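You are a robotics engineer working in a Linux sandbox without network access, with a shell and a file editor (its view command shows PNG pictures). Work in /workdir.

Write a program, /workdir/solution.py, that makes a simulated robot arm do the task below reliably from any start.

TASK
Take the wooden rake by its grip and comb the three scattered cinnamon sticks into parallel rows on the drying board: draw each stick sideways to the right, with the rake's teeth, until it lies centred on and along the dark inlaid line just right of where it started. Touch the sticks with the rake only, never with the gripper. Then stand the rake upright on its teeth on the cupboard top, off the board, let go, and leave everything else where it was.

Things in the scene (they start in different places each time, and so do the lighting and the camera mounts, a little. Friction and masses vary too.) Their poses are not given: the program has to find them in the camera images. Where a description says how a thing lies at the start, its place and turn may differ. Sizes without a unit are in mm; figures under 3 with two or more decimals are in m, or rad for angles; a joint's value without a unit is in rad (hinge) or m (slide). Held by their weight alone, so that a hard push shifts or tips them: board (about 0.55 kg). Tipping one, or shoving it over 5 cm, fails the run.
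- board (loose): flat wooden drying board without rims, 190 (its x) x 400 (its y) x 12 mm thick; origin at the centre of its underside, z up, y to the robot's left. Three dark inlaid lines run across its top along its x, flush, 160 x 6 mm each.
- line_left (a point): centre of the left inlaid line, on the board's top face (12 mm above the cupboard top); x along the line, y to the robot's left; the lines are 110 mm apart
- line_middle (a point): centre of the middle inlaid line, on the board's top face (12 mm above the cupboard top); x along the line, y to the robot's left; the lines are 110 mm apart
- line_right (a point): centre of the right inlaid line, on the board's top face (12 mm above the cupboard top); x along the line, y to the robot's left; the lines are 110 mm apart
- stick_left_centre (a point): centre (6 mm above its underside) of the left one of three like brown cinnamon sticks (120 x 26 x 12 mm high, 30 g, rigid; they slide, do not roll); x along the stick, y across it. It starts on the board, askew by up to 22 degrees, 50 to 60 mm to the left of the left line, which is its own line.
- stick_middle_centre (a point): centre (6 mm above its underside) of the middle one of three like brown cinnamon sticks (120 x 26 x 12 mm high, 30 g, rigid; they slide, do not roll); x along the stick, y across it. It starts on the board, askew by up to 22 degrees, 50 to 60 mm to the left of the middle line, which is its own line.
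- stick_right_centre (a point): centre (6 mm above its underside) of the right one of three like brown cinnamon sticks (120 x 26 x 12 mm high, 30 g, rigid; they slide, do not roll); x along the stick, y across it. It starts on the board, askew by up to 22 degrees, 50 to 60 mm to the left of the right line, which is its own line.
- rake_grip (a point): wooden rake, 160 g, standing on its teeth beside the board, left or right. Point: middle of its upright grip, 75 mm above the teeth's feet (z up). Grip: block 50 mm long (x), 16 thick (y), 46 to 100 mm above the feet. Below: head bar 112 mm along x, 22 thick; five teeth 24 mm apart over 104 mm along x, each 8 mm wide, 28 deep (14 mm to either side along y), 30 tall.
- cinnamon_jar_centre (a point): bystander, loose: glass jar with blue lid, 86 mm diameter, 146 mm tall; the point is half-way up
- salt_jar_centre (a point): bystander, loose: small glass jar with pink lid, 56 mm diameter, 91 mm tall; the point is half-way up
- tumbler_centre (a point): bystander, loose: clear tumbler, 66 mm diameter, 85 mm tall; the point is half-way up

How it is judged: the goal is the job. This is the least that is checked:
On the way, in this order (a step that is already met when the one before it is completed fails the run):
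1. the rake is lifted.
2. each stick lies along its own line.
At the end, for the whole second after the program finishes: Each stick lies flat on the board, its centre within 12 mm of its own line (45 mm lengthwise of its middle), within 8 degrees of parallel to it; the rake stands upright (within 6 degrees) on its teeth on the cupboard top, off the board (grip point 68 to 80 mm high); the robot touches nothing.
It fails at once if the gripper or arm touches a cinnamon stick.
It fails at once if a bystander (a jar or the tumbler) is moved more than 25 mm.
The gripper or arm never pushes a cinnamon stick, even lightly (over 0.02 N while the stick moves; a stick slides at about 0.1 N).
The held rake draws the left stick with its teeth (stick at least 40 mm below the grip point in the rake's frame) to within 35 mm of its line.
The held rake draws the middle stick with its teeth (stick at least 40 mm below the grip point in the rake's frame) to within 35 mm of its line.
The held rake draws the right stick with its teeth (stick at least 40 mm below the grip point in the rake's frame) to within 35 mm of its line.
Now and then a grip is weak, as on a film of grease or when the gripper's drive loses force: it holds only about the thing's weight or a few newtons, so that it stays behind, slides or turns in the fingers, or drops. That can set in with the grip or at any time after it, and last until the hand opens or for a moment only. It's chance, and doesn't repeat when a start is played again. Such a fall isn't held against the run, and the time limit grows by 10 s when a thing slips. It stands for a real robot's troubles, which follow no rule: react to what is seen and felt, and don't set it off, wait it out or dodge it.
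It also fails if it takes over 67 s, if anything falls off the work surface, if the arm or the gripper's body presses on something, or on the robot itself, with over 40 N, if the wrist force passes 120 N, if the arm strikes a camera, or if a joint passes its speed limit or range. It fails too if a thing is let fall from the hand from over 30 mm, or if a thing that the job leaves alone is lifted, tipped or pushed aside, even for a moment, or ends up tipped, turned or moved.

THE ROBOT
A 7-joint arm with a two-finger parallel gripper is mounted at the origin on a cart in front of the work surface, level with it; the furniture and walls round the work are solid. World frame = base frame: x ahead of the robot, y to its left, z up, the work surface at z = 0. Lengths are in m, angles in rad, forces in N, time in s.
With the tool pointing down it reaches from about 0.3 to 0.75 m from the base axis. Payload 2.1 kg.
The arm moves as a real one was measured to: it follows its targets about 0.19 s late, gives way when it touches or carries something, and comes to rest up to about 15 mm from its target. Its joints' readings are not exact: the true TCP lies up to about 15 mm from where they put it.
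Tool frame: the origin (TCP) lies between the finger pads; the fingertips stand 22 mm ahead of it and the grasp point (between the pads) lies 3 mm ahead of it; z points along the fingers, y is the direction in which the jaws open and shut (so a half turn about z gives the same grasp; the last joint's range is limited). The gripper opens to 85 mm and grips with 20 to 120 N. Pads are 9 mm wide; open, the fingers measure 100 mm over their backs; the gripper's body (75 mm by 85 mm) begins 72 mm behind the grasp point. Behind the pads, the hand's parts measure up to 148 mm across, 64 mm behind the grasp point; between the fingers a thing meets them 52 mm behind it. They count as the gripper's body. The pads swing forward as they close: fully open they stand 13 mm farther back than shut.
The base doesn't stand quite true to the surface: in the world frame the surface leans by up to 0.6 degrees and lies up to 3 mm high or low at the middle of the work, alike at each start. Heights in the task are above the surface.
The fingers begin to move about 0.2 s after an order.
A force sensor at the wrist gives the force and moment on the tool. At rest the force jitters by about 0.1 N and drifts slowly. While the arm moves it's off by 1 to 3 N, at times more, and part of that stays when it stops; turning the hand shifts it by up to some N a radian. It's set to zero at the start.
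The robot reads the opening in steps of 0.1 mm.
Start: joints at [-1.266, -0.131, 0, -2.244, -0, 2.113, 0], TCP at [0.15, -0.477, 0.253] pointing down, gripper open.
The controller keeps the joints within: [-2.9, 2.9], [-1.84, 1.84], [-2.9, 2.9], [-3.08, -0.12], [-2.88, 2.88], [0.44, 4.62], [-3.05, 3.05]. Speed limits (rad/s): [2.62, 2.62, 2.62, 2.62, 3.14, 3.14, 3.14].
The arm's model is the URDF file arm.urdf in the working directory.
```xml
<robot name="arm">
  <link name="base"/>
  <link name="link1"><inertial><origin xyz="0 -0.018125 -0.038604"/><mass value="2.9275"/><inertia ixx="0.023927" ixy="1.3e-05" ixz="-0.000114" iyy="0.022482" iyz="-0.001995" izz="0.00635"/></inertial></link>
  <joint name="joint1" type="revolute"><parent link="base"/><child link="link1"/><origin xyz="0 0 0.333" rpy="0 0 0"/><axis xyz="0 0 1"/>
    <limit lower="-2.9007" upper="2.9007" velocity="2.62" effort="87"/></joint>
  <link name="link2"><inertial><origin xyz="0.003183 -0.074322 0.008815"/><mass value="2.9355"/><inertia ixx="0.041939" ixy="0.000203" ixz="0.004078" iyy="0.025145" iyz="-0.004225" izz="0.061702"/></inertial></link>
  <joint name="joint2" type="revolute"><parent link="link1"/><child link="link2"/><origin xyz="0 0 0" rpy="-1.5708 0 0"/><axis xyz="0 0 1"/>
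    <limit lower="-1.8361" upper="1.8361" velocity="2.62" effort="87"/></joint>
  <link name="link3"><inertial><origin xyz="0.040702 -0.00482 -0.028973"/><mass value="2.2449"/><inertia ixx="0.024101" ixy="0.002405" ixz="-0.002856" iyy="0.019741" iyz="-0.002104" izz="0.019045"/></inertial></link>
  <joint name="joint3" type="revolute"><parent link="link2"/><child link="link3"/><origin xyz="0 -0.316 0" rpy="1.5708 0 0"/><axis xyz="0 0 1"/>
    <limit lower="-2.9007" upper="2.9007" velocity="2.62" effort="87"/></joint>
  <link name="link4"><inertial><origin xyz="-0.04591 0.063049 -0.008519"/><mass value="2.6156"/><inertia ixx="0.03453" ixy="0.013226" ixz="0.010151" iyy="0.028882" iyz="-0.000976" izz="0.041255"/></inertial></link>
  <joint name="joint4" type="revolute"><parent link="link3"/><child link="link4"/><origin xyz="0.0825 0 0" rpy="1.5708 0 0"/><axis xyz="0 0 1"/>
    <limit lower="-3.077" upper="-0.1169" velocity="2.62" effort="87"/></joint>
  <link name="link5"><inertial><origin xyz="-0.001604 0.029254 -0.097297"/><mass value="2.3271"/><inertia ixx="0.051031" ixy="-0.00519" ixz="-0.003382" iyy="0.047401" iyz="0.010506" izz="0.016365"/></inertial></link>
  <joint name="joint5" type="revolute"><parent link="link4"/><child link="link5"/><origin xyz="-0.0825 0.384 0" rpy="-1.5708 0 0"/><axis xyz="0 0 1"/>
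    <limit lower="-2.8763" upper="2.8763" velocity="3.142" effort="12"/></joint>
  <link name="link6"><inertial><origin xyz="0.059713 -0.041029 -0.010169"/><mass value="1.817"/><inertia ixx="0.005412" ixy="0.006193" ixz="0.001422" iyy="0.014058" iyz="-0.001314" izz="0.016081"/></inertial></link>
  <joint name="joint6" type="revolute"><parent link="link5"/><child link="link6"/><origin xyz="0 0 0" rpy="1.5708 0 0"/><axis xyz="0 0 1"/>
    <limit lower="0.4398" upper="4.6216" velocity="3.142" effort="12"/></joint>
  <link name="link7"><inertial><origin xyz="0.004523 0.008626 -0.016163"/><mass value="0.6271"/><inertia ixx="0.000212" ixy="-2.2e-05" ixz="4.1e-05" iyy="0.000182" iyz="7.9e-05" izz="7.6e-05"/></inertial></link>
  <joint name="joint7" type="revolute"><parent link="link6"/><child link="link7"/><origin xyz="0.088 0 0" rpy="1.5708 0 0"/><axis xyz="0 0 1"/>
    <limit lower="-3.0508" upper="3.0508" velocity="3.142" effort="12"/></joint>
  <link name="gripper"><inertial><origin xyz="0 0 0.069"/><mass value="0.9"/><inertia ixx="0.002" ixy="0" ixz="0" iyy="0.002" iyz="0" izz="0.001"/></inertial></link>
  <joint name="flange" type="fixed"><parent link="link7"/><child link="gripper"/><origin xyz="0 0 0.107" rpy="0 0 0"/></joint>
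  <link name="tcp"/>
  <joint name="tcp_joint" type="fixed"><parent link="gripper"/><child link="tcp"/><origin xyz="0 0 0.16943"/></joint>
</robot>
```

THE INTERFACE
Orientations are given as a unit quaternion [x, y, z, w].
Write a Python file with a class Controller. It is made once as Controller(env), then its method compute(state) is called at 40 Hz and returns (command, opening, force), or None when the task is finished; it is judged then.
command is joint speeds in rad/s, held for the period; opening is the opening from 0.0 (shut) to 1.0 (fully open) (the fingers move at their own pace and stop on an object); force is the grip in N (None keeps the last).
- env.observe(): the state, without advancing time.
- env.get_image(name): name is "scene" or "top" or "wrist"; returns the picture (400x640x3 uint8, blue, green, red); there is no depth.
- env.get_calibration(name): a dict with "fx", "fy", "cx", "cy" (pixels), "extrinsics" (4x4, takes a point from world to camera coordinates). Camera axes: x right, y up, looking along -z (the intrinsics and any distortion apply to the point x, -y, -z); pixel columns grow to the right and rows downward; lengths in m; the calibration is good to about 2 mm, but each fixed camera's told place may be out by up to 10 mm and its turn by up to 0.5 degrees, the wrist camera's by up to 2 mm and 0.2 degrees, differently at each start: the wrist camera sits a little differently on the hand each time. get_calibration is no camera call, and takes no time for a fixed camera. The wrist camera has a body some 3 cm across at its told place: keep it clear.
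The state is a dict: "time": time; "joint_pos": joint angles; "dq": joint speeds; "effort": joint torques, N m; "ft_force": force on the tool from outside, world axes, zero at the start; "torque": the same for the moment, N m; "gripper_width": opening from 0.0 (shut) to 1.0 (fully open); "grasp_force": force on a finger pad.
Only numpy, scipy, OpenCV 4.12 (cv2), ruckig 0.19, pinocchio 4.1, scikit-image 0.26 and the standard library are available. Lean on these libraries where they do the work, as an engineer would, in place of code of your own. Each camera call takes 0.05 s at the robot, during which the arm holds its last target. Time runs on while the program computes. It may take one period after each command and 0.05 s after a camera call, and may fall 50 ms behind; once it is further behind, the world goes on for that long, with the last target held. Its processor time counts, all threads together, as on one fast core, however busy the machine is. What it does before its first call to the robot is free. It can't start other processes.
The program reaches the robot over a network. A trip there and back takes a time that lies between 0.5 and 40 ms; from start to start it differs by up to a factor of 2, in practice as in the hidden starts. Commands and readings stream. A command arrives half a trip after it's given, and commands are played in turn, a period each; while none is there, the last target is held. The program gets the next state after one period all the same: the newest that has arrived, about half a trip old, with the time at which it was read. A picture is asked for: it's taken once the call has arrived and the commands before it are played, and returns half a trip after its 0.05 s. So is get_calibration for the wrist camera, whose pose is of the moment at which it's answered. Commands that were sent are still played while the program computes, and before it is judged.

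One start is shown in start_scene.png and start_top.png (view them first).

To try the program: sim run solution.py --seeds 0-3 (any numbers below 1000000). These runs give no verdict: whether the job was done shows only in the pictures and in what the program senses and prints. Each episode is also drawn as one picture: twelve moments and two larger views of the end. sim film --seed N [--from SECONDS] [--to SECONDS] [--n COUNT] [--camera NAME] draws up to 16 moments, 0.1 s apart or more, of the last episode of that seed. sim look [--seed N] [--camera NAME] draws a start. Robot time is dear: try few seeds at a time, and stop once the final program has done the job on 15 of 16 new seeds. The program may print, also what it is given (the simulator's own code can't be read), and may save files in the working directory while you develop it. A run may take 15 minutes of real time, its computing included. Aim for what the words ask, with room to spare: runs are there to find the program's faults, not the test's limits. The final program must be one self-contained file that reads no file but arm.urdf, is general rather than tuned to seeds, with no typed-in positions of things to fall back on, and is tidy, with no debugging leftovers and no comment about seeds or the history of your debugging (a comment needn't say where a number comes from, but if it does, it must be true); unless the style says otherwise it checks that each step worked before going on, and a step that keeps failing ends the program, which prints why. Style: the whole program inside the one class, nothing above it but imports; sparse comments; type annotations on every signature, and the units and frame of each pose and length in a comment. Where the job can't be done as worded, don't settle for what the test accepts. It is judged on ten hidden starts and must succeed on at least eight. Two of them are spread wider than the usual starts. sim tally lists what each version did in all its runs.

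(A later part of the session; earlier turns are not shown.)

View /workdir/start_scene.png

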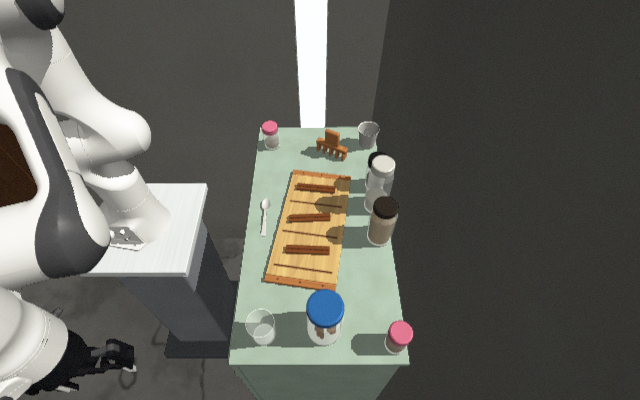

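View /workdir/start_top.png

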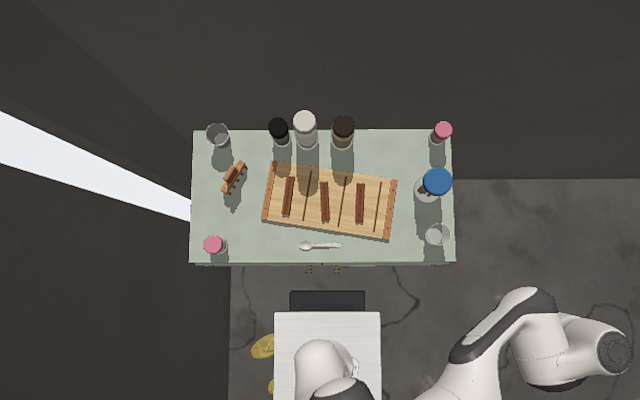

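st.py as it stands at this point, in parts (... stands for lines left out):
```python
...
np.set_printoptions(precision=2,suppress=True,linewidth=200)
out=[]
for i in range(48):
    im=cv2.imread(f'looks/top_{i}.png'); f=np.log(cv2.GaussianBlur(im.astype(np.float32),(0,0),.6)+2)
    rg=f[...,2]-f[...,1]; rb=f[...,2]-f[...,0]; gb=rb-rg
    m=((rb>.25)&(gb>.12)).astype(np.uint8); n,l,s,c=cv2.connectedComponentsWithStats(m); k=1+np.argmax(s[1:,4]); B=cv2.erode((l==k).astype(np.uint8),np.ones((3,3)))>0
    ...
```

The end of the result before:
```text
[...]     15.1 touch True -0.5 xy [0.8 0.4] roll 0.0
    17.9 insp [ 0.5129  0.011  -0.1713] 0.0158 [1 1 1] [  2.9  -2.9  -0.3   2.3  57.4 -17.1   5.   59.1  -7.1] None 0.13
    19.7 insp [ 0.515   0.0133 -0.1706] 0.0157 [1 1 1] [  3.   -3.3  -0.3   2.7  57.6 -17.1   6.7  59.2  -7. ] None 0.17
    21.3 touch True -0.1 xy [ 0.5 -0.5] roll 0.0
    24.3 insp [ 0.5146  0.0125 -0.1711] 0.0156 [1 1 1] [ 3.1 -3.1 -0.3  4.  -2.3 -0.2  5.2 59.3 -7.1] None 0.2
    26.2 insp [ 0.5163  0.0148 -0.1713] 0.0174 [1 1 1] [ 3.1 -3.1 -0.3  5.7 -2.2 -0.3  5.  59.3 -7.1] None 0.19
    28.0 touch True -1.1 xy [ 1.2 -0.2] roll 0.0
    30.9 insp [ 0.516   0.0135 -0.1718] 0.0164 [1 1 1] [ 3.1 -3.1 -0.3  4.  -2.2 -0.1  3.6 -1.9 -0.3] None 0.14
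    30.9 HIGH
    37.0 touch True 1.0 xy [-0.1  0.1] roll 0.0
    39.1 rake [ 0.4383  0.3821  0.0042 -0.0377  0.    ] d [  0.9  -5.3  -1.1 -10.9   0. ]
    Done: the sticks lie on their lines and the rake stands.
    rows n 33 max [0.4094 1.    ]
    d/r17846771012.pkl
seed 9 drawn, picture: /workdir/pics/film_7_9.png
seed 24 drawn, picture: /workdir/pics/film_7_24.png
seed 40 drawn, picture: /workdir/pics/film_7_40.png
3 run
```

```bash
cd /workdir; python show.py d/r17848506713.pkl 0,1,2,15,17,19,21,22,23,24,25,26 ; python trk.py d/r17822632295.pkl 3.8 16 6
```

View /workdir/m.png

View /workdir/pics/film_7_9.png

View /workdir/pics/film_7_40.png

```text
3.90 [ 631.5 -251.3  116.8] [ 0.5 -1.8  1.6] [-0.  -0.  -0.1] [-0.  -0.6 -0.2] 85.0 0.0
4.05 [ 629.3 -258.6  103.2] [ 1.7  5.1 13.3] [ 0.1 -0.  -0.4] [ 0.3 -0.1  0.5] 81.4 0.0
4.20 [ 626.1 -269.3   83.3] [ 2.3  9.  19.2] [ 0.1 -0.1 -0.5] [-0.3 -0.6  0.9] 59.2 0.0
4.35 [ 624.1 -276.1   70.6] [ 0.8  5.  10.6] [ 0.1 -0.1 -0.3] [-0.2 -0.9 -0.3] 42.0 0.0
4.50 [ 623.8 -277.1   68.9] [-1.1 -0.7 -0.8] [ 0.1 -0.1 -0. ] [ 0.2 -1.3 -1.2] 42.0 0.0
4.65 [ 623.8 -277.1   67.6] [-0.9 -0.9 -0.3] [ 0.1 -0.1  0. ] [-0.3 -0.8 -0.3] 42.0 0.0
4.80 [ 623.8 -277.1   59.4] [-0.7 -0.8  7.3] [ 0.1 -0.1  0. ] [-0.  -0.9  0.6] 42.0 0.0
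4.95 [ 623.8 -277.1   45. ] [-0.6 -0.8 14. ] [ 0. -0.  0.] [ 0.3 -0.6  1.2] 42.0 0.0
5.10 [ 623.8 -277.1   30. ] [-0.7 -0.7 13.9] [-0. -0.  0.] [-0.1 -0.5  0.2] 42.0 0.0
5.25 [ 623.8 -277.1   15.3] [-0.6 -0.4 13. ] [-0. -0.  0.] [ 0.  -0.5 -0.1] 42.0 0.0
5.40 [ 623.8 -277.1    5.9] [-0.5 -0.3  7.5] [-0.  -0.   0.1] [ 0.4 -1.3 -0.5] 42.0 0.0
5.55 [ 623.8 -277.1    3.9] [-0.4 -0.2  0.4] [ 0.  -0.   0.1] [-0.3 -0.6 -0.8] 42.0 0.0
5.70 [ 623.8 -277.1    3.9] [-0.3 -0.3 -0.9] [-0.  -0.   0.1] [ 0.  -0.9 -0.1] 42.0 0.0
5.85 [ 623.8 -277.1    3.9] [-0.2 -0.2 -0.9] [ 0.  -0.   0.1] [ 0.  -0.7 -0.2] 42.0 0.0
6.00 [ 623.8 -277.1    3.9] [-0.1  0.1 -0.9] [-0.  -0.   0.1] [ 0.1 -0.8  0.5] 23.7 0.3
6.15 [ 623.8 -277.1    3.9] [ 0.2  0.4 -0.6] [-0.  -0.   0.1] [-0.1 -1.3 -1.3] 14.1 78.0
6.48 [ 623.8 -277.1    5.2] [ 0.2  0.4 -1.9] [-0.  -0.   0.1] [-0.1 -1.4 -1.6] 14.1 78.0
6.63 [ 623.8 -277.1   15.8] [  0.5   0.3 -11.6] [-0.1 -0.   0.1] [ 0.3 -1.2 -2.9] 14.1 78.0
6.78 [ 623.8 -277.1   36.1] [  0.5   0.2 -21.7] [-0.1  0.   0.1] [-0.5 -0.7 -3.8] 14.1 78.0
7.03 [ 623.8 -277.1   55. ] [ 1.1 -0.  -3.9] [-0.1  0.   0.1] [ 0.  -0.2 -0.8] 14.1 78.0
7.18 [ 623.8 -277.1   63.3] [ 1.2 -0.1  0.1] [-0.2  0.1  0.1] [ 0.3 -1.  -1. ] 14.1 77.9
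7.33 [ 623.8 -277.1   63.9] [-0.1  0.5 -0.2] [-0.  -0.   0.1] [ 0.1 -0.8 -2.3] 14.1 78.0
7.58 [ 623.8 -277.1   61.6] [-0.4  0.6  1.5] [ 0.1 -0.1  0.1] [ 0.1 -0.9 -1.9] 14.1 78.0
7.82 [ 623.8 -277.1   50.8] [-0.7  0.7  3.6] [ 0.1 -0.1  0.1] [-0.5 -0.6 -1.4] 14.1 78.0
7.97 [ 623.8 -277.1   40.7] [-1.4  1.1  1.2] [ 0.3 -0.2  0.1] [-0.1 -0.8 -2.1] 14.1 78.0
8.12 [ 623.8 -277.1   39.1] [-0.7  0.8 -2.2] [ 0.2 -0.1  0.1] [ 0.1 -0.7 -2.8] 14.1 78.0
8.27 [ 623.  -274.8   39.1] [ 0.8 -1.8 -1.2] [ 0.1 -0.1 -0. ] [-0.1 -0.9 -2. ] 14.1 78.0
8.51 [ 618.4 -261.    39.1] [ 3.6 -8.9  1. ] [ 0.1 -0.1 -0.6] [-0.1 -0.8 -2.1] 14.1 77.9
8.66 [ 609.9 -236.    39.1] [  8.1 -21.1   1.8] [ 0.  -0.  -1.3] [ 0.4 -1.2 -1.9] 14.1 78.0
8.81 [ 600.9 -209.    39.1] [  9.1 -24.7   1. ] [-0.  -0.  -1.4] [ 0.6 -1.  -2.2] 14.1 78.0
9.06 [ 591.8 -182.    39.1] [ 3.3 -6.5 -0.4] [ 0.  -0.  -0.5] [-0.4  0.3 -2.7] 14.1 78.0
9.21 [ 582.7 -155.    39.1] [  4.5 -14.8   0.2] [ 0.1 -0.1 -0.9] [ 0.6 -0.9 -1.8] 14.1 77.9
9.36 [ 573.6 -128.    39.1] [  6.1 -25.7  -0.1] [ 0.1 -0.1 -1.3] [ 0.2 -1.6 -1.6] 14.1 77.9
9.51 [ 564.5 -101.    39.1] [  7.4 -28.7  -1.3] [ 0.2 -0.1 -1.4] [ 0.3 -1.7 -1.7] 14.1 77.9
9.76 [555.5 -74.1  39.1] [  3.4 -10.2  -1.7] [ 0.2 -0.  -0.6] [-0.5 -0.2 -1.8] 14.1 77.9
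9.91 [548.2 -52.4  39.1] [  4.3 -16.9  -0.9] [ 0.2 -0.  -0.8] [ 0.4 -0.8 -2.3] 14.1 78.0
10.06 [545.4 -44.   39.1] [  1.6 -10.9  -1.4] [ 0.2 -0.  -0.5] [-0.4 -0.3 -2. ] 14.1 77.9
10.30 [545.2 -43.5  39.1] [ 0.2 -3.2 -2. ] [ 0.3 -0.  -0.1] [-0.2 -0.8 -2. ] 14.1 77.9
10.63 [544.  -40.8  39.3] [ 1.4 -5.3 -2.2] [ 0.3 -0.  -0.2] [-0.  -1.1 -1.8] 14.1 78.0
10.78 [542.9 -38.1  39.6] [ 1.5 -4.7 -1.9] [ 0.2 -0.  -0.2] [ 0.5 -1.2 -1.9] 14.1 78.0
10.93 [542.9 -38.1  39.6] [ 0.3 -0.5 -0.6] [ 0.1 -0.   0. ] [ 0.6 -0.4 -1.8] 14.1 78.0
11.18 [542.9 -38.1  37.3] [ 0.3 -0.5  1.8] [ 0.1 -0.   0. ] [ 0.6 -0.8 -1.8] 14.1 78.0
11.33 [542.9 -38.1  30.3] [ 0.5 -0.5  6.9] [-0. -0.  0.] [ 0.4 -1.1 -1.6] 14.1 78.1
11.48 [542.9 -38.1  23.7] [ 0.  -0.5  6.7] [-0.1 -0.   0. ] [ 0.1 -0.7 -1.6] 14.1 78.1
11.63 [542.9 -38.1  21.6] [-0.4 -0.4  1.7] [-0. -0.  0.] [-0.2 -0.5 -2.4] 14.1 78.1
11.78 [542.9 -38.1  20.6] [-0.4 -0.4  0.9] [-0. -0.  0.] [ 0.3 -0.6 -2.2] 14.1 78.1
11.93 [542.9 -38.1  17.9] [-0.4 -0.4  2.9] [-0. -0.  0.] [ 0.3 -0.7 -1.3] 14.1 78.1
12.08 [542.9 -38.1  15.2] [ 0.  -0.5  2.9] [-0. -0.  0.] [ 0.3 -0.8 -1.8] 14.1 78.1
12.23 [542.9 -38.1  12.5] [ 0.2 -0.4  2.7] [-0. -0.  0.] [ 0.2 -0.7 -1.9] 14.1 78.1
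12.38 [542.9 -38.1  14.1] [ 1.  -0.5  0.6] [-0.2 -0.   0. ] [-0.1 -0.8  0.9] 14.1 78.4
12.53 [542.9 -38.1  18.1] [ 1.1 -0.4 -2.8] [-0.2 -0.   0. ] [ 0.2 -0.8 -2.2] 14.1 78.1
12.68 [542.9 -38.1  18.7] [ 0.5 -0.2 -1.4] [-0.1 -0.   0.1] [-0.  -1.  -1.6] 14.1 78.1
12.93 [542.5 -40.4  18.7] [ 0.8  2.1 -1.4] [-0.1 -0.   0.1] [ 0.3 -0.9 -2.2] 14.1 78.1
13.08 [541.5 -47.4  18.7] [ 1.8  7.8 -1.4] [-0.1 -0.   0.2] [ 0.1 -0.4 -1.9] 14.1 78.1
13.23 [540.1 -56.4  18.7] [ 2.5 10.3 -1.4] [-0.1 -0.  -0. ] [ 0.8 -0.3 -1.8] 14.1 78.1
13.38 [538.8 -65.4  18.7] [ 2.5  9.6 -1.2] [-0.1 -0.  -0.1] [ 0.2 -0.5 -2. ] 14.1 78.0
13.53 [537.4 -74.4  18.7] [ 2.4  8.9 -1. ] [-0.1 -0.  -0.1] [ 0.3 -0.7 -2.2] 14.1 78.0
13.68 [536.  -83.4  18.7] [ 2.5  8.4 -0.8] [-0.1  0.  -0. ] [ 0.3 -0.8 -2.4] 14.1 78.0
13.83 [534.7 -92.4  18.7] [ 2.5  8.1 -0.7] [-0.1  0.   0. ] [ 0.3 -1.2 -1.1] 14.1 78.0
13.98 [533.6 -99.3  18.7] [ 1.7  6.  -0.8] [-0.1 -0.   0. ] [ 0.1 -0.9 -1.9] 14.1 78.0
14.13 [ 533.3 -101.6   18.7] [ 0.6  1.3 -0.9] [-0. -0. -0.] [ 0.1 -1.2 -1.9] 14.1 78.0
14.28 [ 533.3 -101.3   19. ] [ 0.3 -0.8 -1.1] [-0.  -0.  -0.1] [ 0.3 -0.3 -2.3] 14.1 78.0
14.43 [533.3 -96.6  24.6] [ 0.  -5.2 -6.2] [ 0. -0. -0.] [ 0.6 -0.9 -2.9] 14.1 78.1
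14.58 [533.2 -88.7  34.1] [-1.  -8.1 -9. ] [ 0.2 -0.   0.1] [ 0.8 -1.3 -3.2] 14.1 78.1
14.73 [533.2 -85.6  37.7] [-1.1 -2.3 -1.5] [ 0.2 -0.   0.1] [-0.2  0.  -1.4] 14.1 78.1
15.07 [533.2 -85.5  37.7] [-0.9  0.5  2.3] [ 0.1 -0.   0.1] [ 0.4 -0.7 -1.9] 14.1 78.1
15.22 [533.3 -80.3  37.7] [-1.  -4.7  2.3] [ 0.1 -0.   0.2] [ 0.5 -0.7 -1.8] 14.1 78.1
15.37 [533.5 -61.9  37.7] [ -1.7 -18.3   1.4] [ 0.2 -0.   0.5] [ 0.2 -2.5 -1.8] 14.1 78.1
15.61 [533.8 -35.5  37.7] [-1.7 -8.2 -0.4] [ 0.2 -0.   0.2] [ 0.8 -0.2 -2.4] 14.1 78.1
15.76 [534.2  -8.5  37.7] [ -1.9 -14.5  -0.5] [ 0.2 -0.   0.6] [ 0.4 -0.8 -1.7] 14.1 78.1
15.91 [534.5  18.5  37.7] [ -1.9 -25.3  -0.4] [ 0.2 -0.   0.5] [ 0.3 -2.1 -1.7] 14.1 78.1
```

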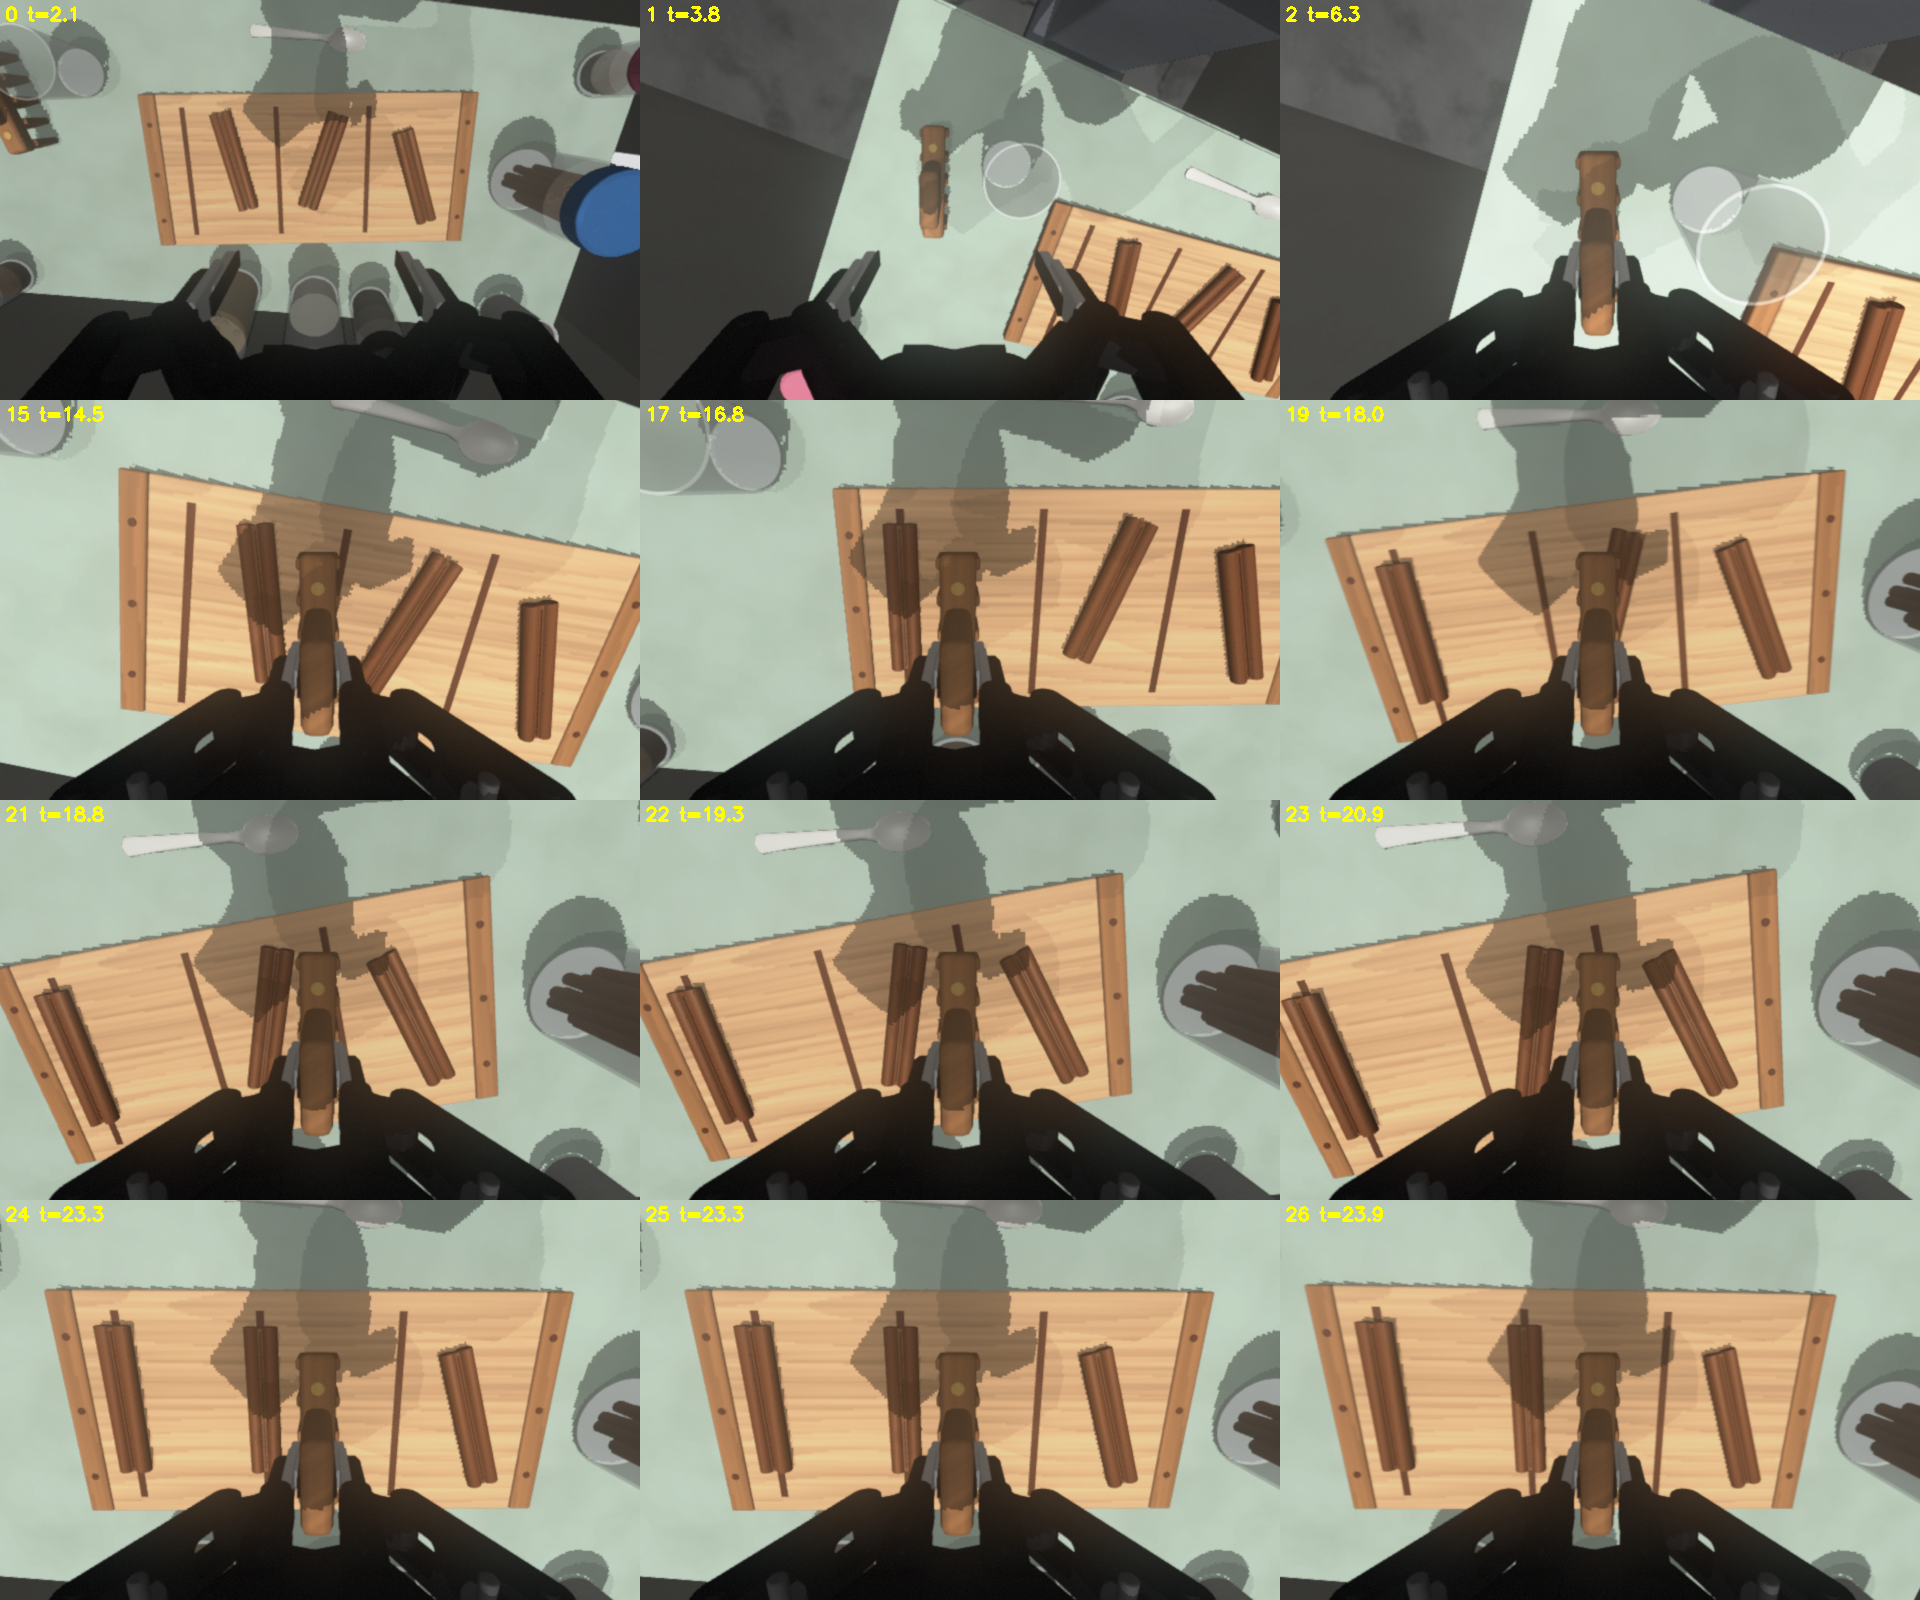

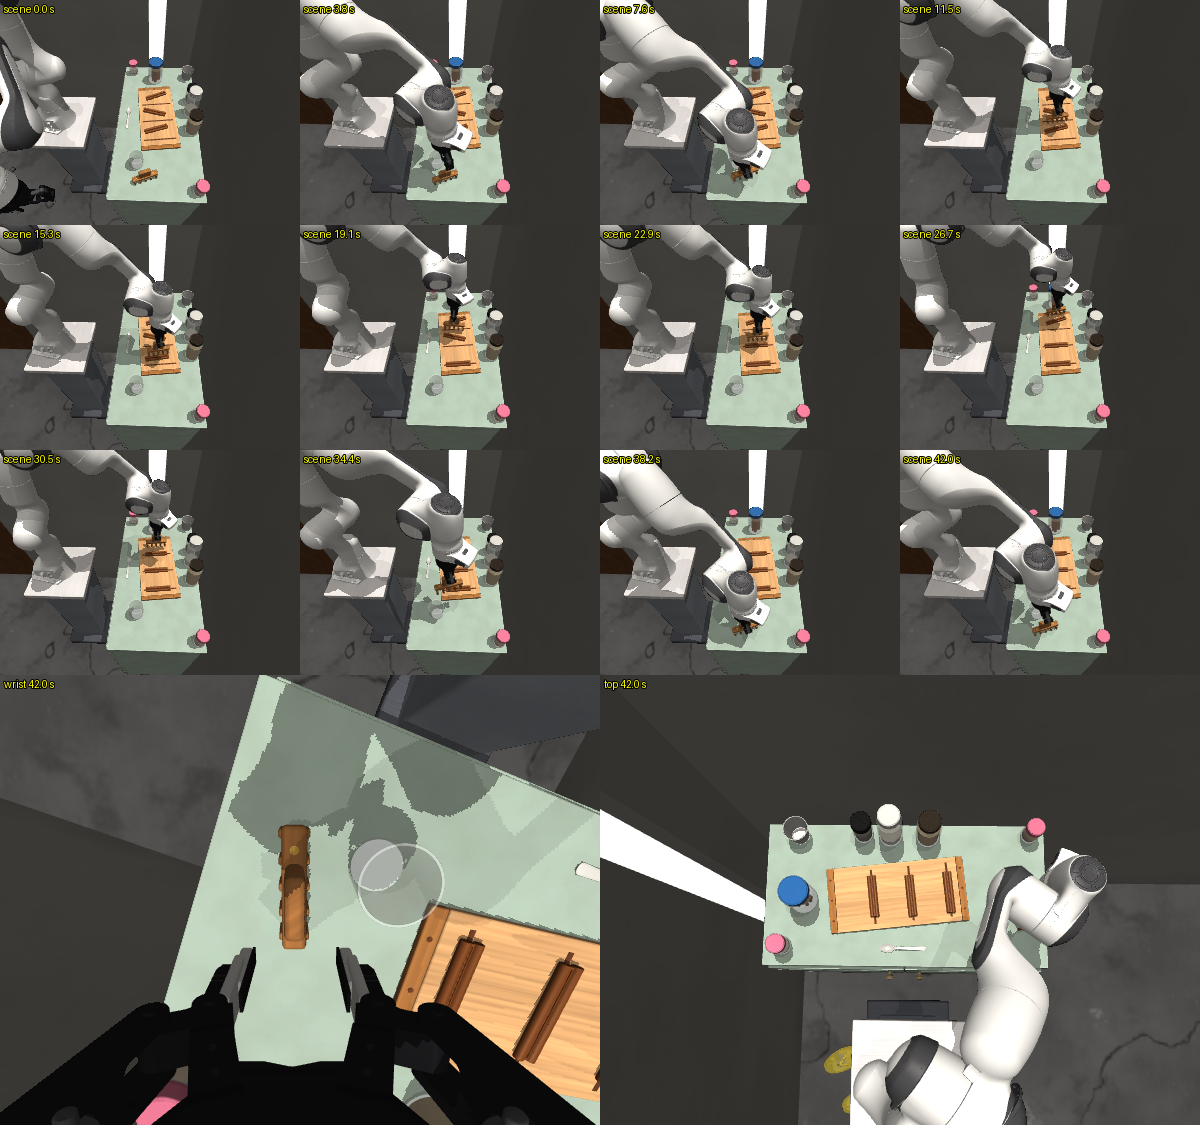

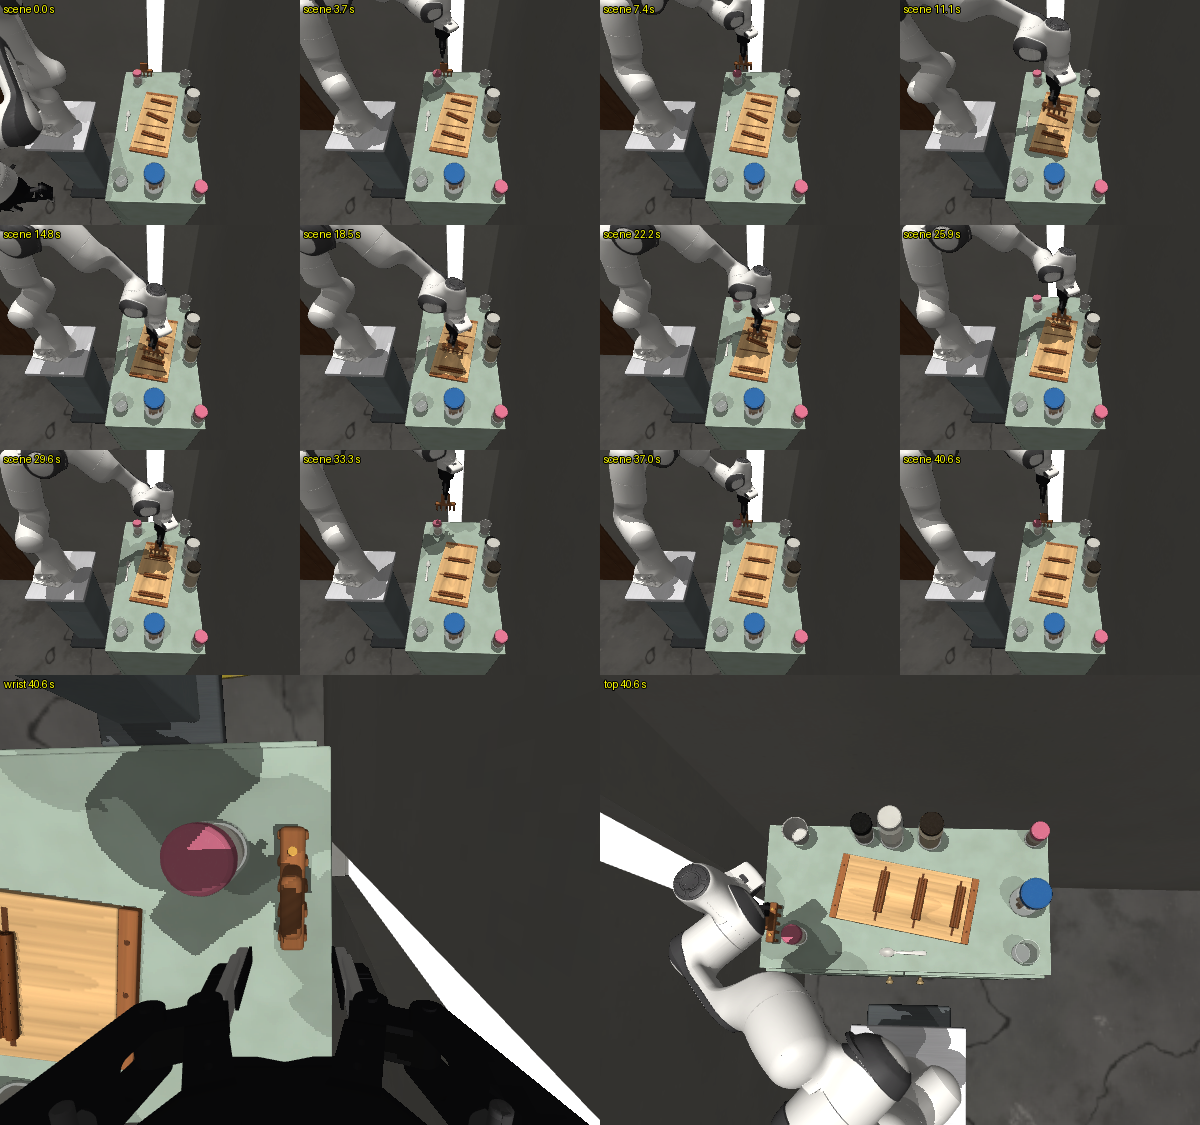

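```bash
cd /workdir; cat > ed.py <<'E'
class Ed:
    def __init__(s,f): s.f=f; s.s=open(f).read()
    def rep(s,a,b):
        assert s.s.count(a)==1,(s.s.count(a),a); s.s=s.s.replace(a,b)
    def all(s,a,b):
        assert a in s.s,a; s.s=s.s.replace(a,b)
    def between(s,a,b,new):
        i=s.s.index(a); j=s.s.index(b,i) if b else len(s.s); s.s=s.s[:i]+new+s.s[j:]
    def save(s): open(s.f,'w').write(s.s)
E
python - <<'E'
from ed import Ed
e=Ed('solution.py')
e.between("    def _rectangle","    @staticmethod\n    def _block",'''    def _rectangle(self, points: np.ndarray, z: float, heading: float = 0.0) -> tuple[np.ndarray, np.ndarray]:
        """Tightest rectangle round points: its pose at height z, long side along x and nearest `heading`, and size (m)."""
        centre, size, degrees = cv2.minAreaRect(points.astype(np.float32))
        yaw = np.radians(degrees if size[0] > size[1] else degrees + 90)
        return self._pose(*centre, z, yaw - np.pi * round((yaw - heading) / np.pi)), np.sort(size)[::-1]

''')
e.between("        blobs = self._blobs(self._wood(light), 100)","        lids =",'''        self.board = self._spot_board(light, view, self.BOARD[2], 21)
        on_board = self._grown(self._silhouette(view @ self.board, self.board_shape), 2)
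        rakes = []
        for blob in self._blobs(self._wood(light) & ~on_board, 100):
            pose, size = self._rectangle(self._on_plane(view, blob, 0.042), 0)
            ahead, aside = abs(pose[:2, 3] - self.board[:2, 3])
            if 0.09 < size[0] < 0.16 and size[1] < 0.08 and ahead < 0.25 and 0.18 < aside < 0.6:
                rakes.append((np.median((red - blue)[blob[:, 1], blob[:, 0]]), pose, blob))
        if not rakes:
            raise RuntimeError("no rake in sight")
        _, rake, rake_blob = max(rakes, key=lambda found: found[0])
        rake, view = np.linalg.inv(self.board) @ rake, view @ self.board

''')
e.between("        known = np.zeros(red.shape","        foreign = ((",'''        known = self._grown(cv2.fillConvexPoly(np.zeros(self.PICTURE, np.uint8), cv2.convexHull(rake_blob), 1), 2) | on_board
        greenness = green - (red + blue) / 2
        cupboard = np.median(greenness[self._grown(known, 7) & ~known])
''')
e.between("        blobs = self._blobs(self._wood(light), 5000)","        self.board, _ = self._fit(view, self.board, [(self.board_shape, self._rim(light))], [0.01]",'''        self.board = self._spot_board(light, view, self.board[2, 3], 41)
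''')
e.rep("    def _survey(self)",'''    def _spot_board(self, light: np.ndarray, view: np.ndarray, z: float, breadth: int) -> np.ndarray:
        """Rough pose of the board, its top at z (m): the largest wooden patch over `breadth` pixels across."""
        broad = cv2.morphologyEx(self._wood(light).astype(np.uint8), cv2.MORPH_OPEN, np.ones((breadth, breadth)))
        for blob in self._blobs(broad, 2000):
            pose, size = self._rectangle(self._on_plane(view, blob, z), z, np.pi / 2)
            if np.all(abs(size[::-1] - self.BOARD[:2]) < 0.06):
                return pose @ self._pose(0, 0, 0, -np.pi / 2)
        raise RuntimeError("no board in sight")

    def _survey(self)''')
e.rep("    DT = 0.025\n","    DT = 0.025  # s\n    PICTURE = (400, 640)  # rows, columns\n")
e.rep("np.zeros(light.shape[:2], bool))","np.zeros(self.PICTURE, bool))")
e.between("        hidden = self._silhouette(self.wrist_view","        marks, edges = self._marks(light, view @ self.board","        hidden = self._grown(self._silhouette(self.wrist_view, self.rake_shape), 4)\n")
e.rep(", 0, 0)], hidden.shape)",", 0, 0)])")
e.rep('''shape: list[np.ndarray], size: tuple[int, int]) -> np.ndarray:
        mask = np.zeros(size, np.uint8)''','''shape: list[np.ndarray]) -> np.ndarray:
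        mask = np.zeros(self.PICTURE, np.uint8)''')
e.rep('''    @staticmethod
    def _edges''','''    @staticmethod
    def _grown(mask: np.ndarray, pixels: int) -> np.ndarray:
        return cv2.dilate(mask.astype(np.uint8), np.ones((2 * pixels + 1,) * 2)) > 0

    @staticmethod
    def _edges''')
e.between("    @staticmethod\n    def _near_dark","    def _rim",'''    def _near_dark(self, light: np.ndarray) -> np.ndarray:
        return self._grown(light[..., 2] < np.log(22), 3)

''')
e.between("        cupboard = ((green - red","    def _marks",'''        cupboard = (green - red > 0.02) & (green - blue > 0.02) & (green > np.log(30))
        wood = cv2.morphologyEx(self._wood(light).astype(np.uint8), cv2.MORPH_OPEN, np.ones((5, 5)))
        return self._edges(red - blue, 0.2, self._grown(cupboard, 3) & self._grown(wood, 2) & ~self._near_dark(light))[::2]

''')
e.between("        found = []\n        for blob in self._blobs(self._wood(light, 0.25)","        edges = self._edges(light[..., 2] - light[..., 0], 0.25",'''        on_board = self._grown(self._silhouette(view @ self.board, self.board_shape), 10)
        found = []
        for blob in self._blobs(self._wood(light, 0.25) & ~on_board, 1200):
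            pose, size = self._rectangle(self._on_plane(view, blob, guess[2] + 0.055), guess[2], guess[3])
            if 0.08 < size[0] < 0.18:
                found.append((np.linalg.norm(pose[:2, 3] - guess[:2]), pose, blob))
        if not found:
            raise RuntimeError("the rake is not on the cupboard top under the hand")
        _, pose, blob = min(found, key=lambda item: item[0])
        near = np.zeros(self.PICTURE, bool)
        near[blob[:, 1], blob[:, 0]] = True
        valid = self._grown(near, 2) & ~self._near_dark(light) & ~on_board
''')
# in-hand marks: pin column as well
e.all("_rake_rows","_rake_marks"); e.all("_rows_for(0, 0)","_marks_for(np.zeros(3))"); e.all("seat_rows","seat_marks")
e.rep('"""Picture rows of the brass pin and of the far end of the rake between the fingers, if both show."""','"""Pixels [column and row of the brass pin, row of the far end] of the rake between the fingers."""')
e.rep("        top = row - 28\n","        left, top = column - 16, row - 28\n")
e.rep("light[top:row + 22, column - 14:column + 15]","light[top:row + 22, left:column + 17]")
e.rep("brass[10:, 4:-4]","brass[10:, 6:-6]")
e.rep("        warmth = np.median(light[:, column - 7","        pin_at = spots[0].mean(axis=0) + [left, top]\n        column = round(pin_at[0])\n        warmth = np.median(light[:, column - 7")
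e.rep("np.array([top + spots[0][:, 1].mean(), ends[np.argmin(abs(ends - expected[1]))] + 0.5])","np.r_[pin_at, ends[np.argmin(abs(ends - expected[2]))] + 0.5]")
e.between("    def _rows_for","    def _look(self)",'''    def _marks_for(self, shift: np.ndarray) -> np.ndarray:
        """What _rake_marks would give with the rake shifted (m, rake frame) from its seat."""
        view = self.wrist_view @ self._pose(*shift)
        blur = 2  # pixels by which dark wood looks shorter against a bright ground
        return np.r_[self._project(view, np.array([self.PIN]))[0],
                     self._project(view, np.vstack(self.rake_shape))[:, 1].max() - blur]

    def _shift_for(self, marks: np.ndarray) -> np.ndarray:
        """The inverse of _marks_for."""
        return least_squares(lambda shift: self._marks_for(shift) - marks, np.zeros(3), x_scale=0.01, max_nfev=10).x

''')
e.between("        rows = self._rake_marks(self._marks_for(np.zeros(3)))\n        if not self._between","    def _release",'''        marks = self._rake_marks(self._marks_for(np.zeros(3)))
        if marks is None or not self._between_fingers():
            return False
        shift = self._shift_for(marks)
        if np.any(abs(shift) > 0.010):
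            return False
        self.wrist_view = self.wrist_view @ self._pose(0, shift[1], 0)  # the pads centre the rake, so this is mount error
        self.seat_marks, self.droop, self.load = marks, -shift[2], self.RAKE_WEIGHT
        self.last_check = (self.state["time"], self.state["ft_force"][2])
        return True

''')
e.rep("        rows = self._rake_marks(self.seat_marks)","        marks = self._rake_marks(self.seat_marks)")
e.rep("if rows is None or np.any(abs(rows - self.seat_marks) > [3.5, 4.5]):","if marks is None or np.any(abs(marks - self.seat_marks) > [4.0, 3.5, 4.5]):")
e.between("            rows = self._rake_marks(self._marks_for","            goal[2] = max",'''            marks = self._rake_marks(self._marks_for(np.zeros(3)))
            if marks is None:
                break
            goal = np.r_[(self._hand() @ self._pose(*self._shift_for(marks)))[:3, 3], self.place[3:]]
''')
e.between("            upright = np.r_[self.place[:4], 0]","                raise RuntimeError(\"nothing to","            if not (yield from self._move(self._at_height(cupboard - 0.020), 0.04, self._pressing(3.0))):\n")
e.rep('''            self.opening = self.JAWS
            vantage''','''            vantage''')
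e.rep('''            yield from self._move(vantage, 0.35)
''','''            self.opening = self.AJAR
            yield from self._move(vantage, 0.35)
''')
e.rep('''            self.opening = self.AJAR
            yield from self._move(guess + [0, 0, 0.065, 0, 0], 0.20)
            yield from self._settle(0.003)
''','''            yield from self._move(guess + [0, 0, 0.065, 0, 0], 0.20)
            yield from self._settle(0.003)
            guess = self._find_rake(guess)
''')
e.rep("self.home[2] + 0.060), 0.15)","self.home[2] + 0.060), 0.10)")
e.rep("yield from self._haul(goal, 0.18)","yield from self._haul(goal, 0.14)")
e.rep("if age > 0.5 or","if age > 0.35 or")
e.save()
e=Ed('dbg_tail.py'); e.all("_rake_rows","_rake_marks"); e.all("seat_rows","seat_marks"); e.all("or [[0,0]]","or [[0,0,0]]")
e.rep("r is None or abs(r-e).max()>3","r is None or abs(r-e).max()>3.4")
e.save()
E
cat > inj.py <<'E'


Dbg=Controller
class Controller(Dbg):
    """fault: (trigger, duration or None, hide force)"""
    t0=None; over=False
    def compute(s,st):
        y=s._in_board(s.place)[1]; z=s.place[2]-s.level
        active=s.t0 is not None and not s.over
        if active and HIDE: st=dict(st,grasp_force=78.0)
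        r=super().compute(st)
        if r is None: return r
        if s.t0 is None and s.load>0 and TRIG(s,y,z): s.t0=st['time']; s.note('INJECT',y,z)
        if active:
            if r[1]>.2 or (DUR and st['time']-s.t0>DUR): s.over=True
            else: return r[0],.2,20
        return r
E
cat > reg.py <<'E'
from off import *
import glob
e=E(); c=Controller(e)
for i in range(48):
    e.im=cv2.imread(f'looks/top_{i}.png'); r=c._overview(); R=c._place_of(c.board@r)
    print(i,c._place_of(c.board)[[0,1,3]],R[[0,1,3]],c._path_is_clear(R,c._over_board([0,-.045,0,0],.02)),end=' | ' if i%2==0 else '\n')
e.im=cv2.imread('start_top.png'); print(c._overview())
E
python reg.py
(cat inj.py; echo "TRIG=lambda s,y,z: True; DUR=None; HIDE=True") > t.py; sh go.sh 23 t.py
(cat inj.py; echo "TRIG=lambda s,y,z: s.strokes[0]==1 and y>-.04; DUR=None; HIDE=True") > t.py; sh go.sh 22 t.py
```

```text
0 [ 0.5082 -0.0158 -0.2003] [ 0.5197  0.3555 -0.0995] True | 1 [0.5264 0.0804 0.1968] [ 0.5897 -0.2419 -0.1651] True
2 [ 0.5331  0.0219 -0.1347] [ 0.6186 -0.2899  0.1081] True | 3 [ 0.525  -0.042   0.0466] [0.5414 0.3876 0.0801] True
4 [ 0.4998 -0.001  -0.1395] [ 0.4615 -0.256  -0.0903] True | 5 [ 0.5195  0.0479 -0.0676] [ 0.5509  0.3352 -0.1656] True
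6 [ 0.5134 -0.0148 -0.0717] [ 0.5853  0.2442 -0.1017] True | 7 [ 0.522  -0.0031 -0.0932] [0.5369 0.3238 0.0718] True
8 [ 0.5108 -0.0122  0.1387] [ 0.4812 -0.3199  0.1623] True | 9 [0.5233 0.0359 0.0996] [ 0.4728 -0.3011  0.3614] False
10 [ 0.5212  0.0495 -0.1143] [0.4018 0.358  0.3614] True | 11 [ 0.4884 -0.0437 -0.1976] [ 0.4105  0.2764 -0.0424] True
12 [ 0.4941 -0.0055 -0.156 ] [ 0.4856  0.2828 -0.1502] True | 13 [ 0.5394 -0.0485 -0.0768] [ 0.5625 -0.3399  0.1588] True
14 [ 0.508  -0.0006  0.1703] [ 0.5879 -0.2761 -0.1515] True | 15 [ 0.524   0.0383 -0.1743] [0.5027 0.3208 0.5205] True
16 [ 0.5308  0.0835 -0.0556] [ 0.4722 -0.2809 -0.0969] False | 17 [ 0.5502  0.0308 -0.0352] [ 0.5759  0.3661 -0.4588] True
18 [ 0.5132 -0.0044 -0.1554] [ 0.5449  0.2678 -0.2621] True | 19 [ 0.5116 -0.034  -0.154 ] [0.52   0.3525 0.032 ] True
20 [ 0.5297 -0.0187  0.0288] [ 0.5107 -0.3026 -0.0778] True | 21 [ 0.4947 -0.0072 -0.1891] [ 0.5452 -0.288  -0.3896] True
22 [0.5132 0.0182 0.0497] [ 0.5425 -0.2742  0.6698] True | 23 [ 0.5106 -0.0265 -0.1815] [0.5183 0.4272 0.0395] True
24 [ 0.5507  0.0319 -0.0003] [ 0.6457 -0.2609 -0.1956] True | 25 [ 0.545   0.075  -0.0733] [ 0.4025 -0.2769 -0.0003] False
26 [ 0.5245 -0.0063  0.0885] [ 0.5146  0.2686 -0.1082] True | 27 [ 0.5338  0.079  -0.09  ] [0.5874 0.4071 0.2677] True
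28 [ 0.5243  0.1114 -0.1636] [ 0.5814 -0.2282 -0.201 ] True | 29 [ 0.5162  0.0298 -0.093 ] [ 0.4755 -0.2384  0.2518] True
30 [0.5358 0.0379 0.0211] [ 0.5742 -0.2288  0.5582] True | 31 [ 0.5051 -0.0351 -0.015 ] [ 0.4834  0.2517 -0.2011] True
32 [ 0.4926 -0.0121 -0.0668] [ 0.6121  0.3014 -0.2482] True | 33 [ 0.4791  0.0245 -0.0916] [ 0.538  -0.2764 -0.1159] True
34 [ 0.5267 -0.0173  0.0875] [ 0.5866  0.2699 -0.066 ] True | 35 [ 0.5142 -0.0169  0.1721] [ 0.522   0.2529 -0.3091] True
36 [ 0.5117  0.0762 -0.0304] [ 0.5053 -0.2358  0.274 ] True | 37 [0.4962 0.0761 0.0621] [ 0.582  -0.2141  0.1067] True
38 [ 0.4968 -0.039   0.049 ] [0.4798 0.2483 0.148 ] True | 39 [ 0.534   0.0606 -0.0596] [ 0.6314 -0.2319 -0.3154] True
40 [ 0.5126  0.015  -0.1979] [ 0.442   0.3903 -0.0305] False | 41 [ 0.5165 -0.056   0.1264] [ 0.411  -0.3304 -0.2997] True
42 [0.4934 0.0309 0.0505] [ 0.6016 -0.2475  0.1124] True | 43 [ 0.5275 -0.0235  0.1555] [ 0.4878  0.2559 -0.0003] True
44 [ 0.5317 -0.0602  0.1973] [ 0.59   -0.3097  0.032 ] True | 45 [ 0.4999 -0.0056  0.1347] [ 0.3769 -0.2778 -0.0974] True
46 [ 0.5418 -0.0454  0.0609] [ 0.6076  0.2571 -0.4939] True | 47 [ 0.5234  0.0806 -0.1248] [ 0.3853  0.3726 -0.1648] True
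[[ 0.9473  0.3204  0.      0.0178]
 [-0.3204  0.9473  0.      0.3039]
 [ 0.      0.      1.     -0.012 ]
 [ 0.      0.      0.      1.    ]]
seed 23: ran (55.18 s, 0.39 s of it while the program computed)
  peaks (forces smoothed over 0.04 s; joint_speed as a share of its limit): {'wrist_N': 8.96, 'joint_speed': 0.5}
  printed:
    0.0 top [ 0.4904 -0.0679  0.012  -0.162   0.    ] [0.4889 0.3916 0.     0.0563 0.    ] [ 0.0126 -0.2729]
    1.9 survey [ 0.4985 -0.0743  0.0184 -0.1587  0.    ] [-0.0118  0.0204  0.9997] [ 0.0005 -0.04  ] [-12.9 -95.3  -4.9   7.   14.9  -6.6   4.9 129.1 -12.4]
    4.0 rake [0.4976 0.393  0.0091 0.0256 0.    ] d [  1.9   8.1   2.6 -34.    0. ]
    4.9 rake [0.4966 0.3949 0.0088 0.032  0.    ] d [-1.1  1.9 -0.3  6.4  0. ]
    6.6 grip True [-0.7 -0.  -1. ] 78
    6.6 INJECT 0.46310963744540146 -0.009687179095834908
    7.1 rows [315.3162 176.1912 312.5   ] [316.3904 179.1986 324.5   ]
    The rake slipped (it moved in the fingers); gripping it anew.
    9.4 rows [317.4847 187.4601 345.5   ] [316.3727 180.794  327.0873]
    10.9 grip True [0.5 0.  1.1] 78
    18.9 insp [ 0.497  -0.0684 -0.1517] 0.0186 [1 1 1] [-13.2  54.7  -4.8   5.9  54.8  -6.6   4.3  58.8 -12.4] None 0.12
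    20.9 touch True -1.6 xy [0.3 0.3] roll 0.0
    21.4 rows None [316.1678 182.0671 329.5   ]
    The rake slipped (it moved in the fingers); gripping it anew.
    22.7 rows [316.74   182.8467 330.5   ] [316.1913 180.7939 327.0872]
    23.5 rows [316.3974 182.543  330.5   ] [316.1913 180.7939 327.0872]
    23.5 grip True [0.7 0.  1.6] 78
    24.9 insp [ 0.4971 -0.0686 -0.152 ] 0.0186 [1 1 1] [-13.2  54.7  -4.8   5.9  54.8  -6.6   4.3  58.8 -12.4] None 0.1
    26.9 touch True -0.9 xy [ 0.6 -0.5] roll 0.0
    27.8 rows [317.2162 182.7365 330.5   ] [316.4304 180.794  327.0873]
    28.6 grip True [-0.3  0.   0.6] 79
    31.4 insp [ 0.4963 -0.069  -0.1516] 0.0183 [1 1 1] [ -5.5  -0.6  -0.1   5.8  54.9  -6.6   4.7  58.4 -12.2] None 0.24
    33.6 insp [ 0.4988 -0.0672 -0.1515] 0.0186 [1 1 1] [ -5.7  -1.   -0.    6.2  55.   -6.6   4.2  58.9 -12.3] None 0.27
    35.9 touch True -1.0 xy [ 0.3 -0.5] roll 0.0
    38.7 insp [ 0.4982 -0.0676 -0.1516] 0.0185 [1 1 1] [ -5.6  -1.    0.    3.8  -0.5  -0.    4.2  58.9 -12.4] None 0.24
    41.1 insp [ 0.5003 -0.0649 -0.1516] 0.021 [1 1 1] [ -5.6  -1.    0.    3.3  -0.5  -0.1   4.1  58.6 -12.3] None 0.27
    43.0 touch True -2.1 xy [ 0.5 -0.5] roll 0.0
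    45.9 insp [ 0.4997 -0.0663 -0.1519] 0.0194 [1 1 1] [-5.6 -1.   0.   3.4 -0.4 -0.   4.2  0.6 -0. ] None 0.23
    51.5 touch True 1.8 xy [ 0.7 -0. ] roll 0.0
    53.6 rake [0.4997 0.392  0.0077 0.0279 0.    ] d [ 3.1 -2.9 -1.  -4.2  0. ]
    Done: the sticks lie on their lines and the rake stands.
    rows n 60 max [ 1.0943  8.2615 21.    ]
    d/r18227152197.pkl
seed 23 drawn, picture: /workdir/pics/film_8_23.png
1 run
seed 22: ran (49.08 s, 0.29 s of it while the program computed)
  peaks (forces smoothed over 0.04 s; joint_speed as a share of its limit): {'wrist_N': 10.45, 'joint_speed': 0.49}
  printed:
    0.0 top [0.5151 0.005  0.012  0.0581 0.    ] [ 0.5476 -0.2934  0.      0.6781  0.    ] [-0.0135  0.324 ]
    2.1 survey [ 0.5271 -0.0033  0.0162  0.0598  0.    ] [-0.0103  0.0188  0.9998] [ 0.0004 -0.04  ] [ -0.6 -96.9  12.9 -13.5  15.7 -19.6  -1.  130.   14.6]
    3.7 rake [ 0.5551 -0.3004  0.001   0.7028  0.    ] d [-5.1  1.5 -3.1 23.1  0. ]
    4.6 rake [ 0.5555 -0.2986  0.0008  0.7032  0.    ] d [ 0.4  1.8 -0.2  0.3  0. ]
    6.3 rows [316.6038 189.7862 340.5   ] [317.2156 180.8041 327.0937]
    6.3 grip True [ 4.4 -0.   4.1] 78
    11.7 insp [0.525  0.0027 0.0671] 0.0164 [1 1 1] [ -1.4  53.3  12.9 -14.   55.6 -19.7  -1.7  59.8  14.5] None 0.29
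    13.5 touch True 0.5 xy [ 0.6 -0.3] roll 0.0
    16.4 insp [0.5245 0.0015 0.0667] 0.0164 [1 1 1] [ -1.   -0.1  -0.1 -14.2  55.6 -19.6  -2.   59.6  14.6] None 0.25
    17.2 INJECT -0.03978519355807172 0.019388914229495458
    17.6 rows [315.0857 183.8143 321.5   ] [316.6038 189.7862 340.5   ]
    The rake slipped (it moved in the fingers); gripping it anew.
    20.0 rows [317.8494 192.6627 348.5   ] [316.6688 180.8038 327.0935]
    21.5 grip True [ 0.2 -0.   1.5] 78
    23.6 insp [0.5271 0.0042 0.0668] 0.0164 [1 0 1] [ -0.7  -0.3   0.1 -14.2  55.6 -19.6  -1.4  59.8  14.6] None 0.09
    24.7 insp [0.5276 0.005  0.0671] 0.017 [1 1 1] [-0.8 -0.  -0.  -7.9 75.1 -6.1 -1.4 59.9 14.6] None 0.1
    27.1 touch True -1.8 xy [0.3 0.6] roll 0.0
    28.0 rows [316.2785 181.6392 330.5   ] [315.5564 180.8033 327.0931]
    28.9 grip True [-0.1  0.   1.9] 78
    31.9 insp [0.5262 0.0039 0.067 ] 0.0164 [1 1 1] [-0.9 -0.2  0.1  0.1  0.2  0.8 -1.7 59.8 14.6] None 0.22
    34.7 insp [0.5281 0.007  0.0669] 0.0176 [1 1 1] [-0.9 -0.2  0.1 -0.   0.3  0.7 -2.2 59.8 14.6] None 0.22
    36.5 touch True -0.0 xy [ 0.5 -0.4] roll 0.0
    39.4 insp [0.5278 0.0055 0.0668] 0.0171 [1 1 1] [-0.9 -0.2  0.1  0.   0.4  0.8 -2.1  0.8  0.8] None 0.19
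    45.5 touch True 5.4 xy [0.5 0.4] roll 0.0
    47.5 rake [ 0.554  -0.3033  0.001   0.7131  0.    ] d [-1.5 -4.7  0.2 10.   0. ]
    Done: the sticks lie on their lines and the rake stands.
    rows n 59 max [ 1.5181  8.1195 19.    ]
    d/r18505131240.pkl
seed 22 drawn, picture: /workdir/pics/film_9_22.png
1 run
```

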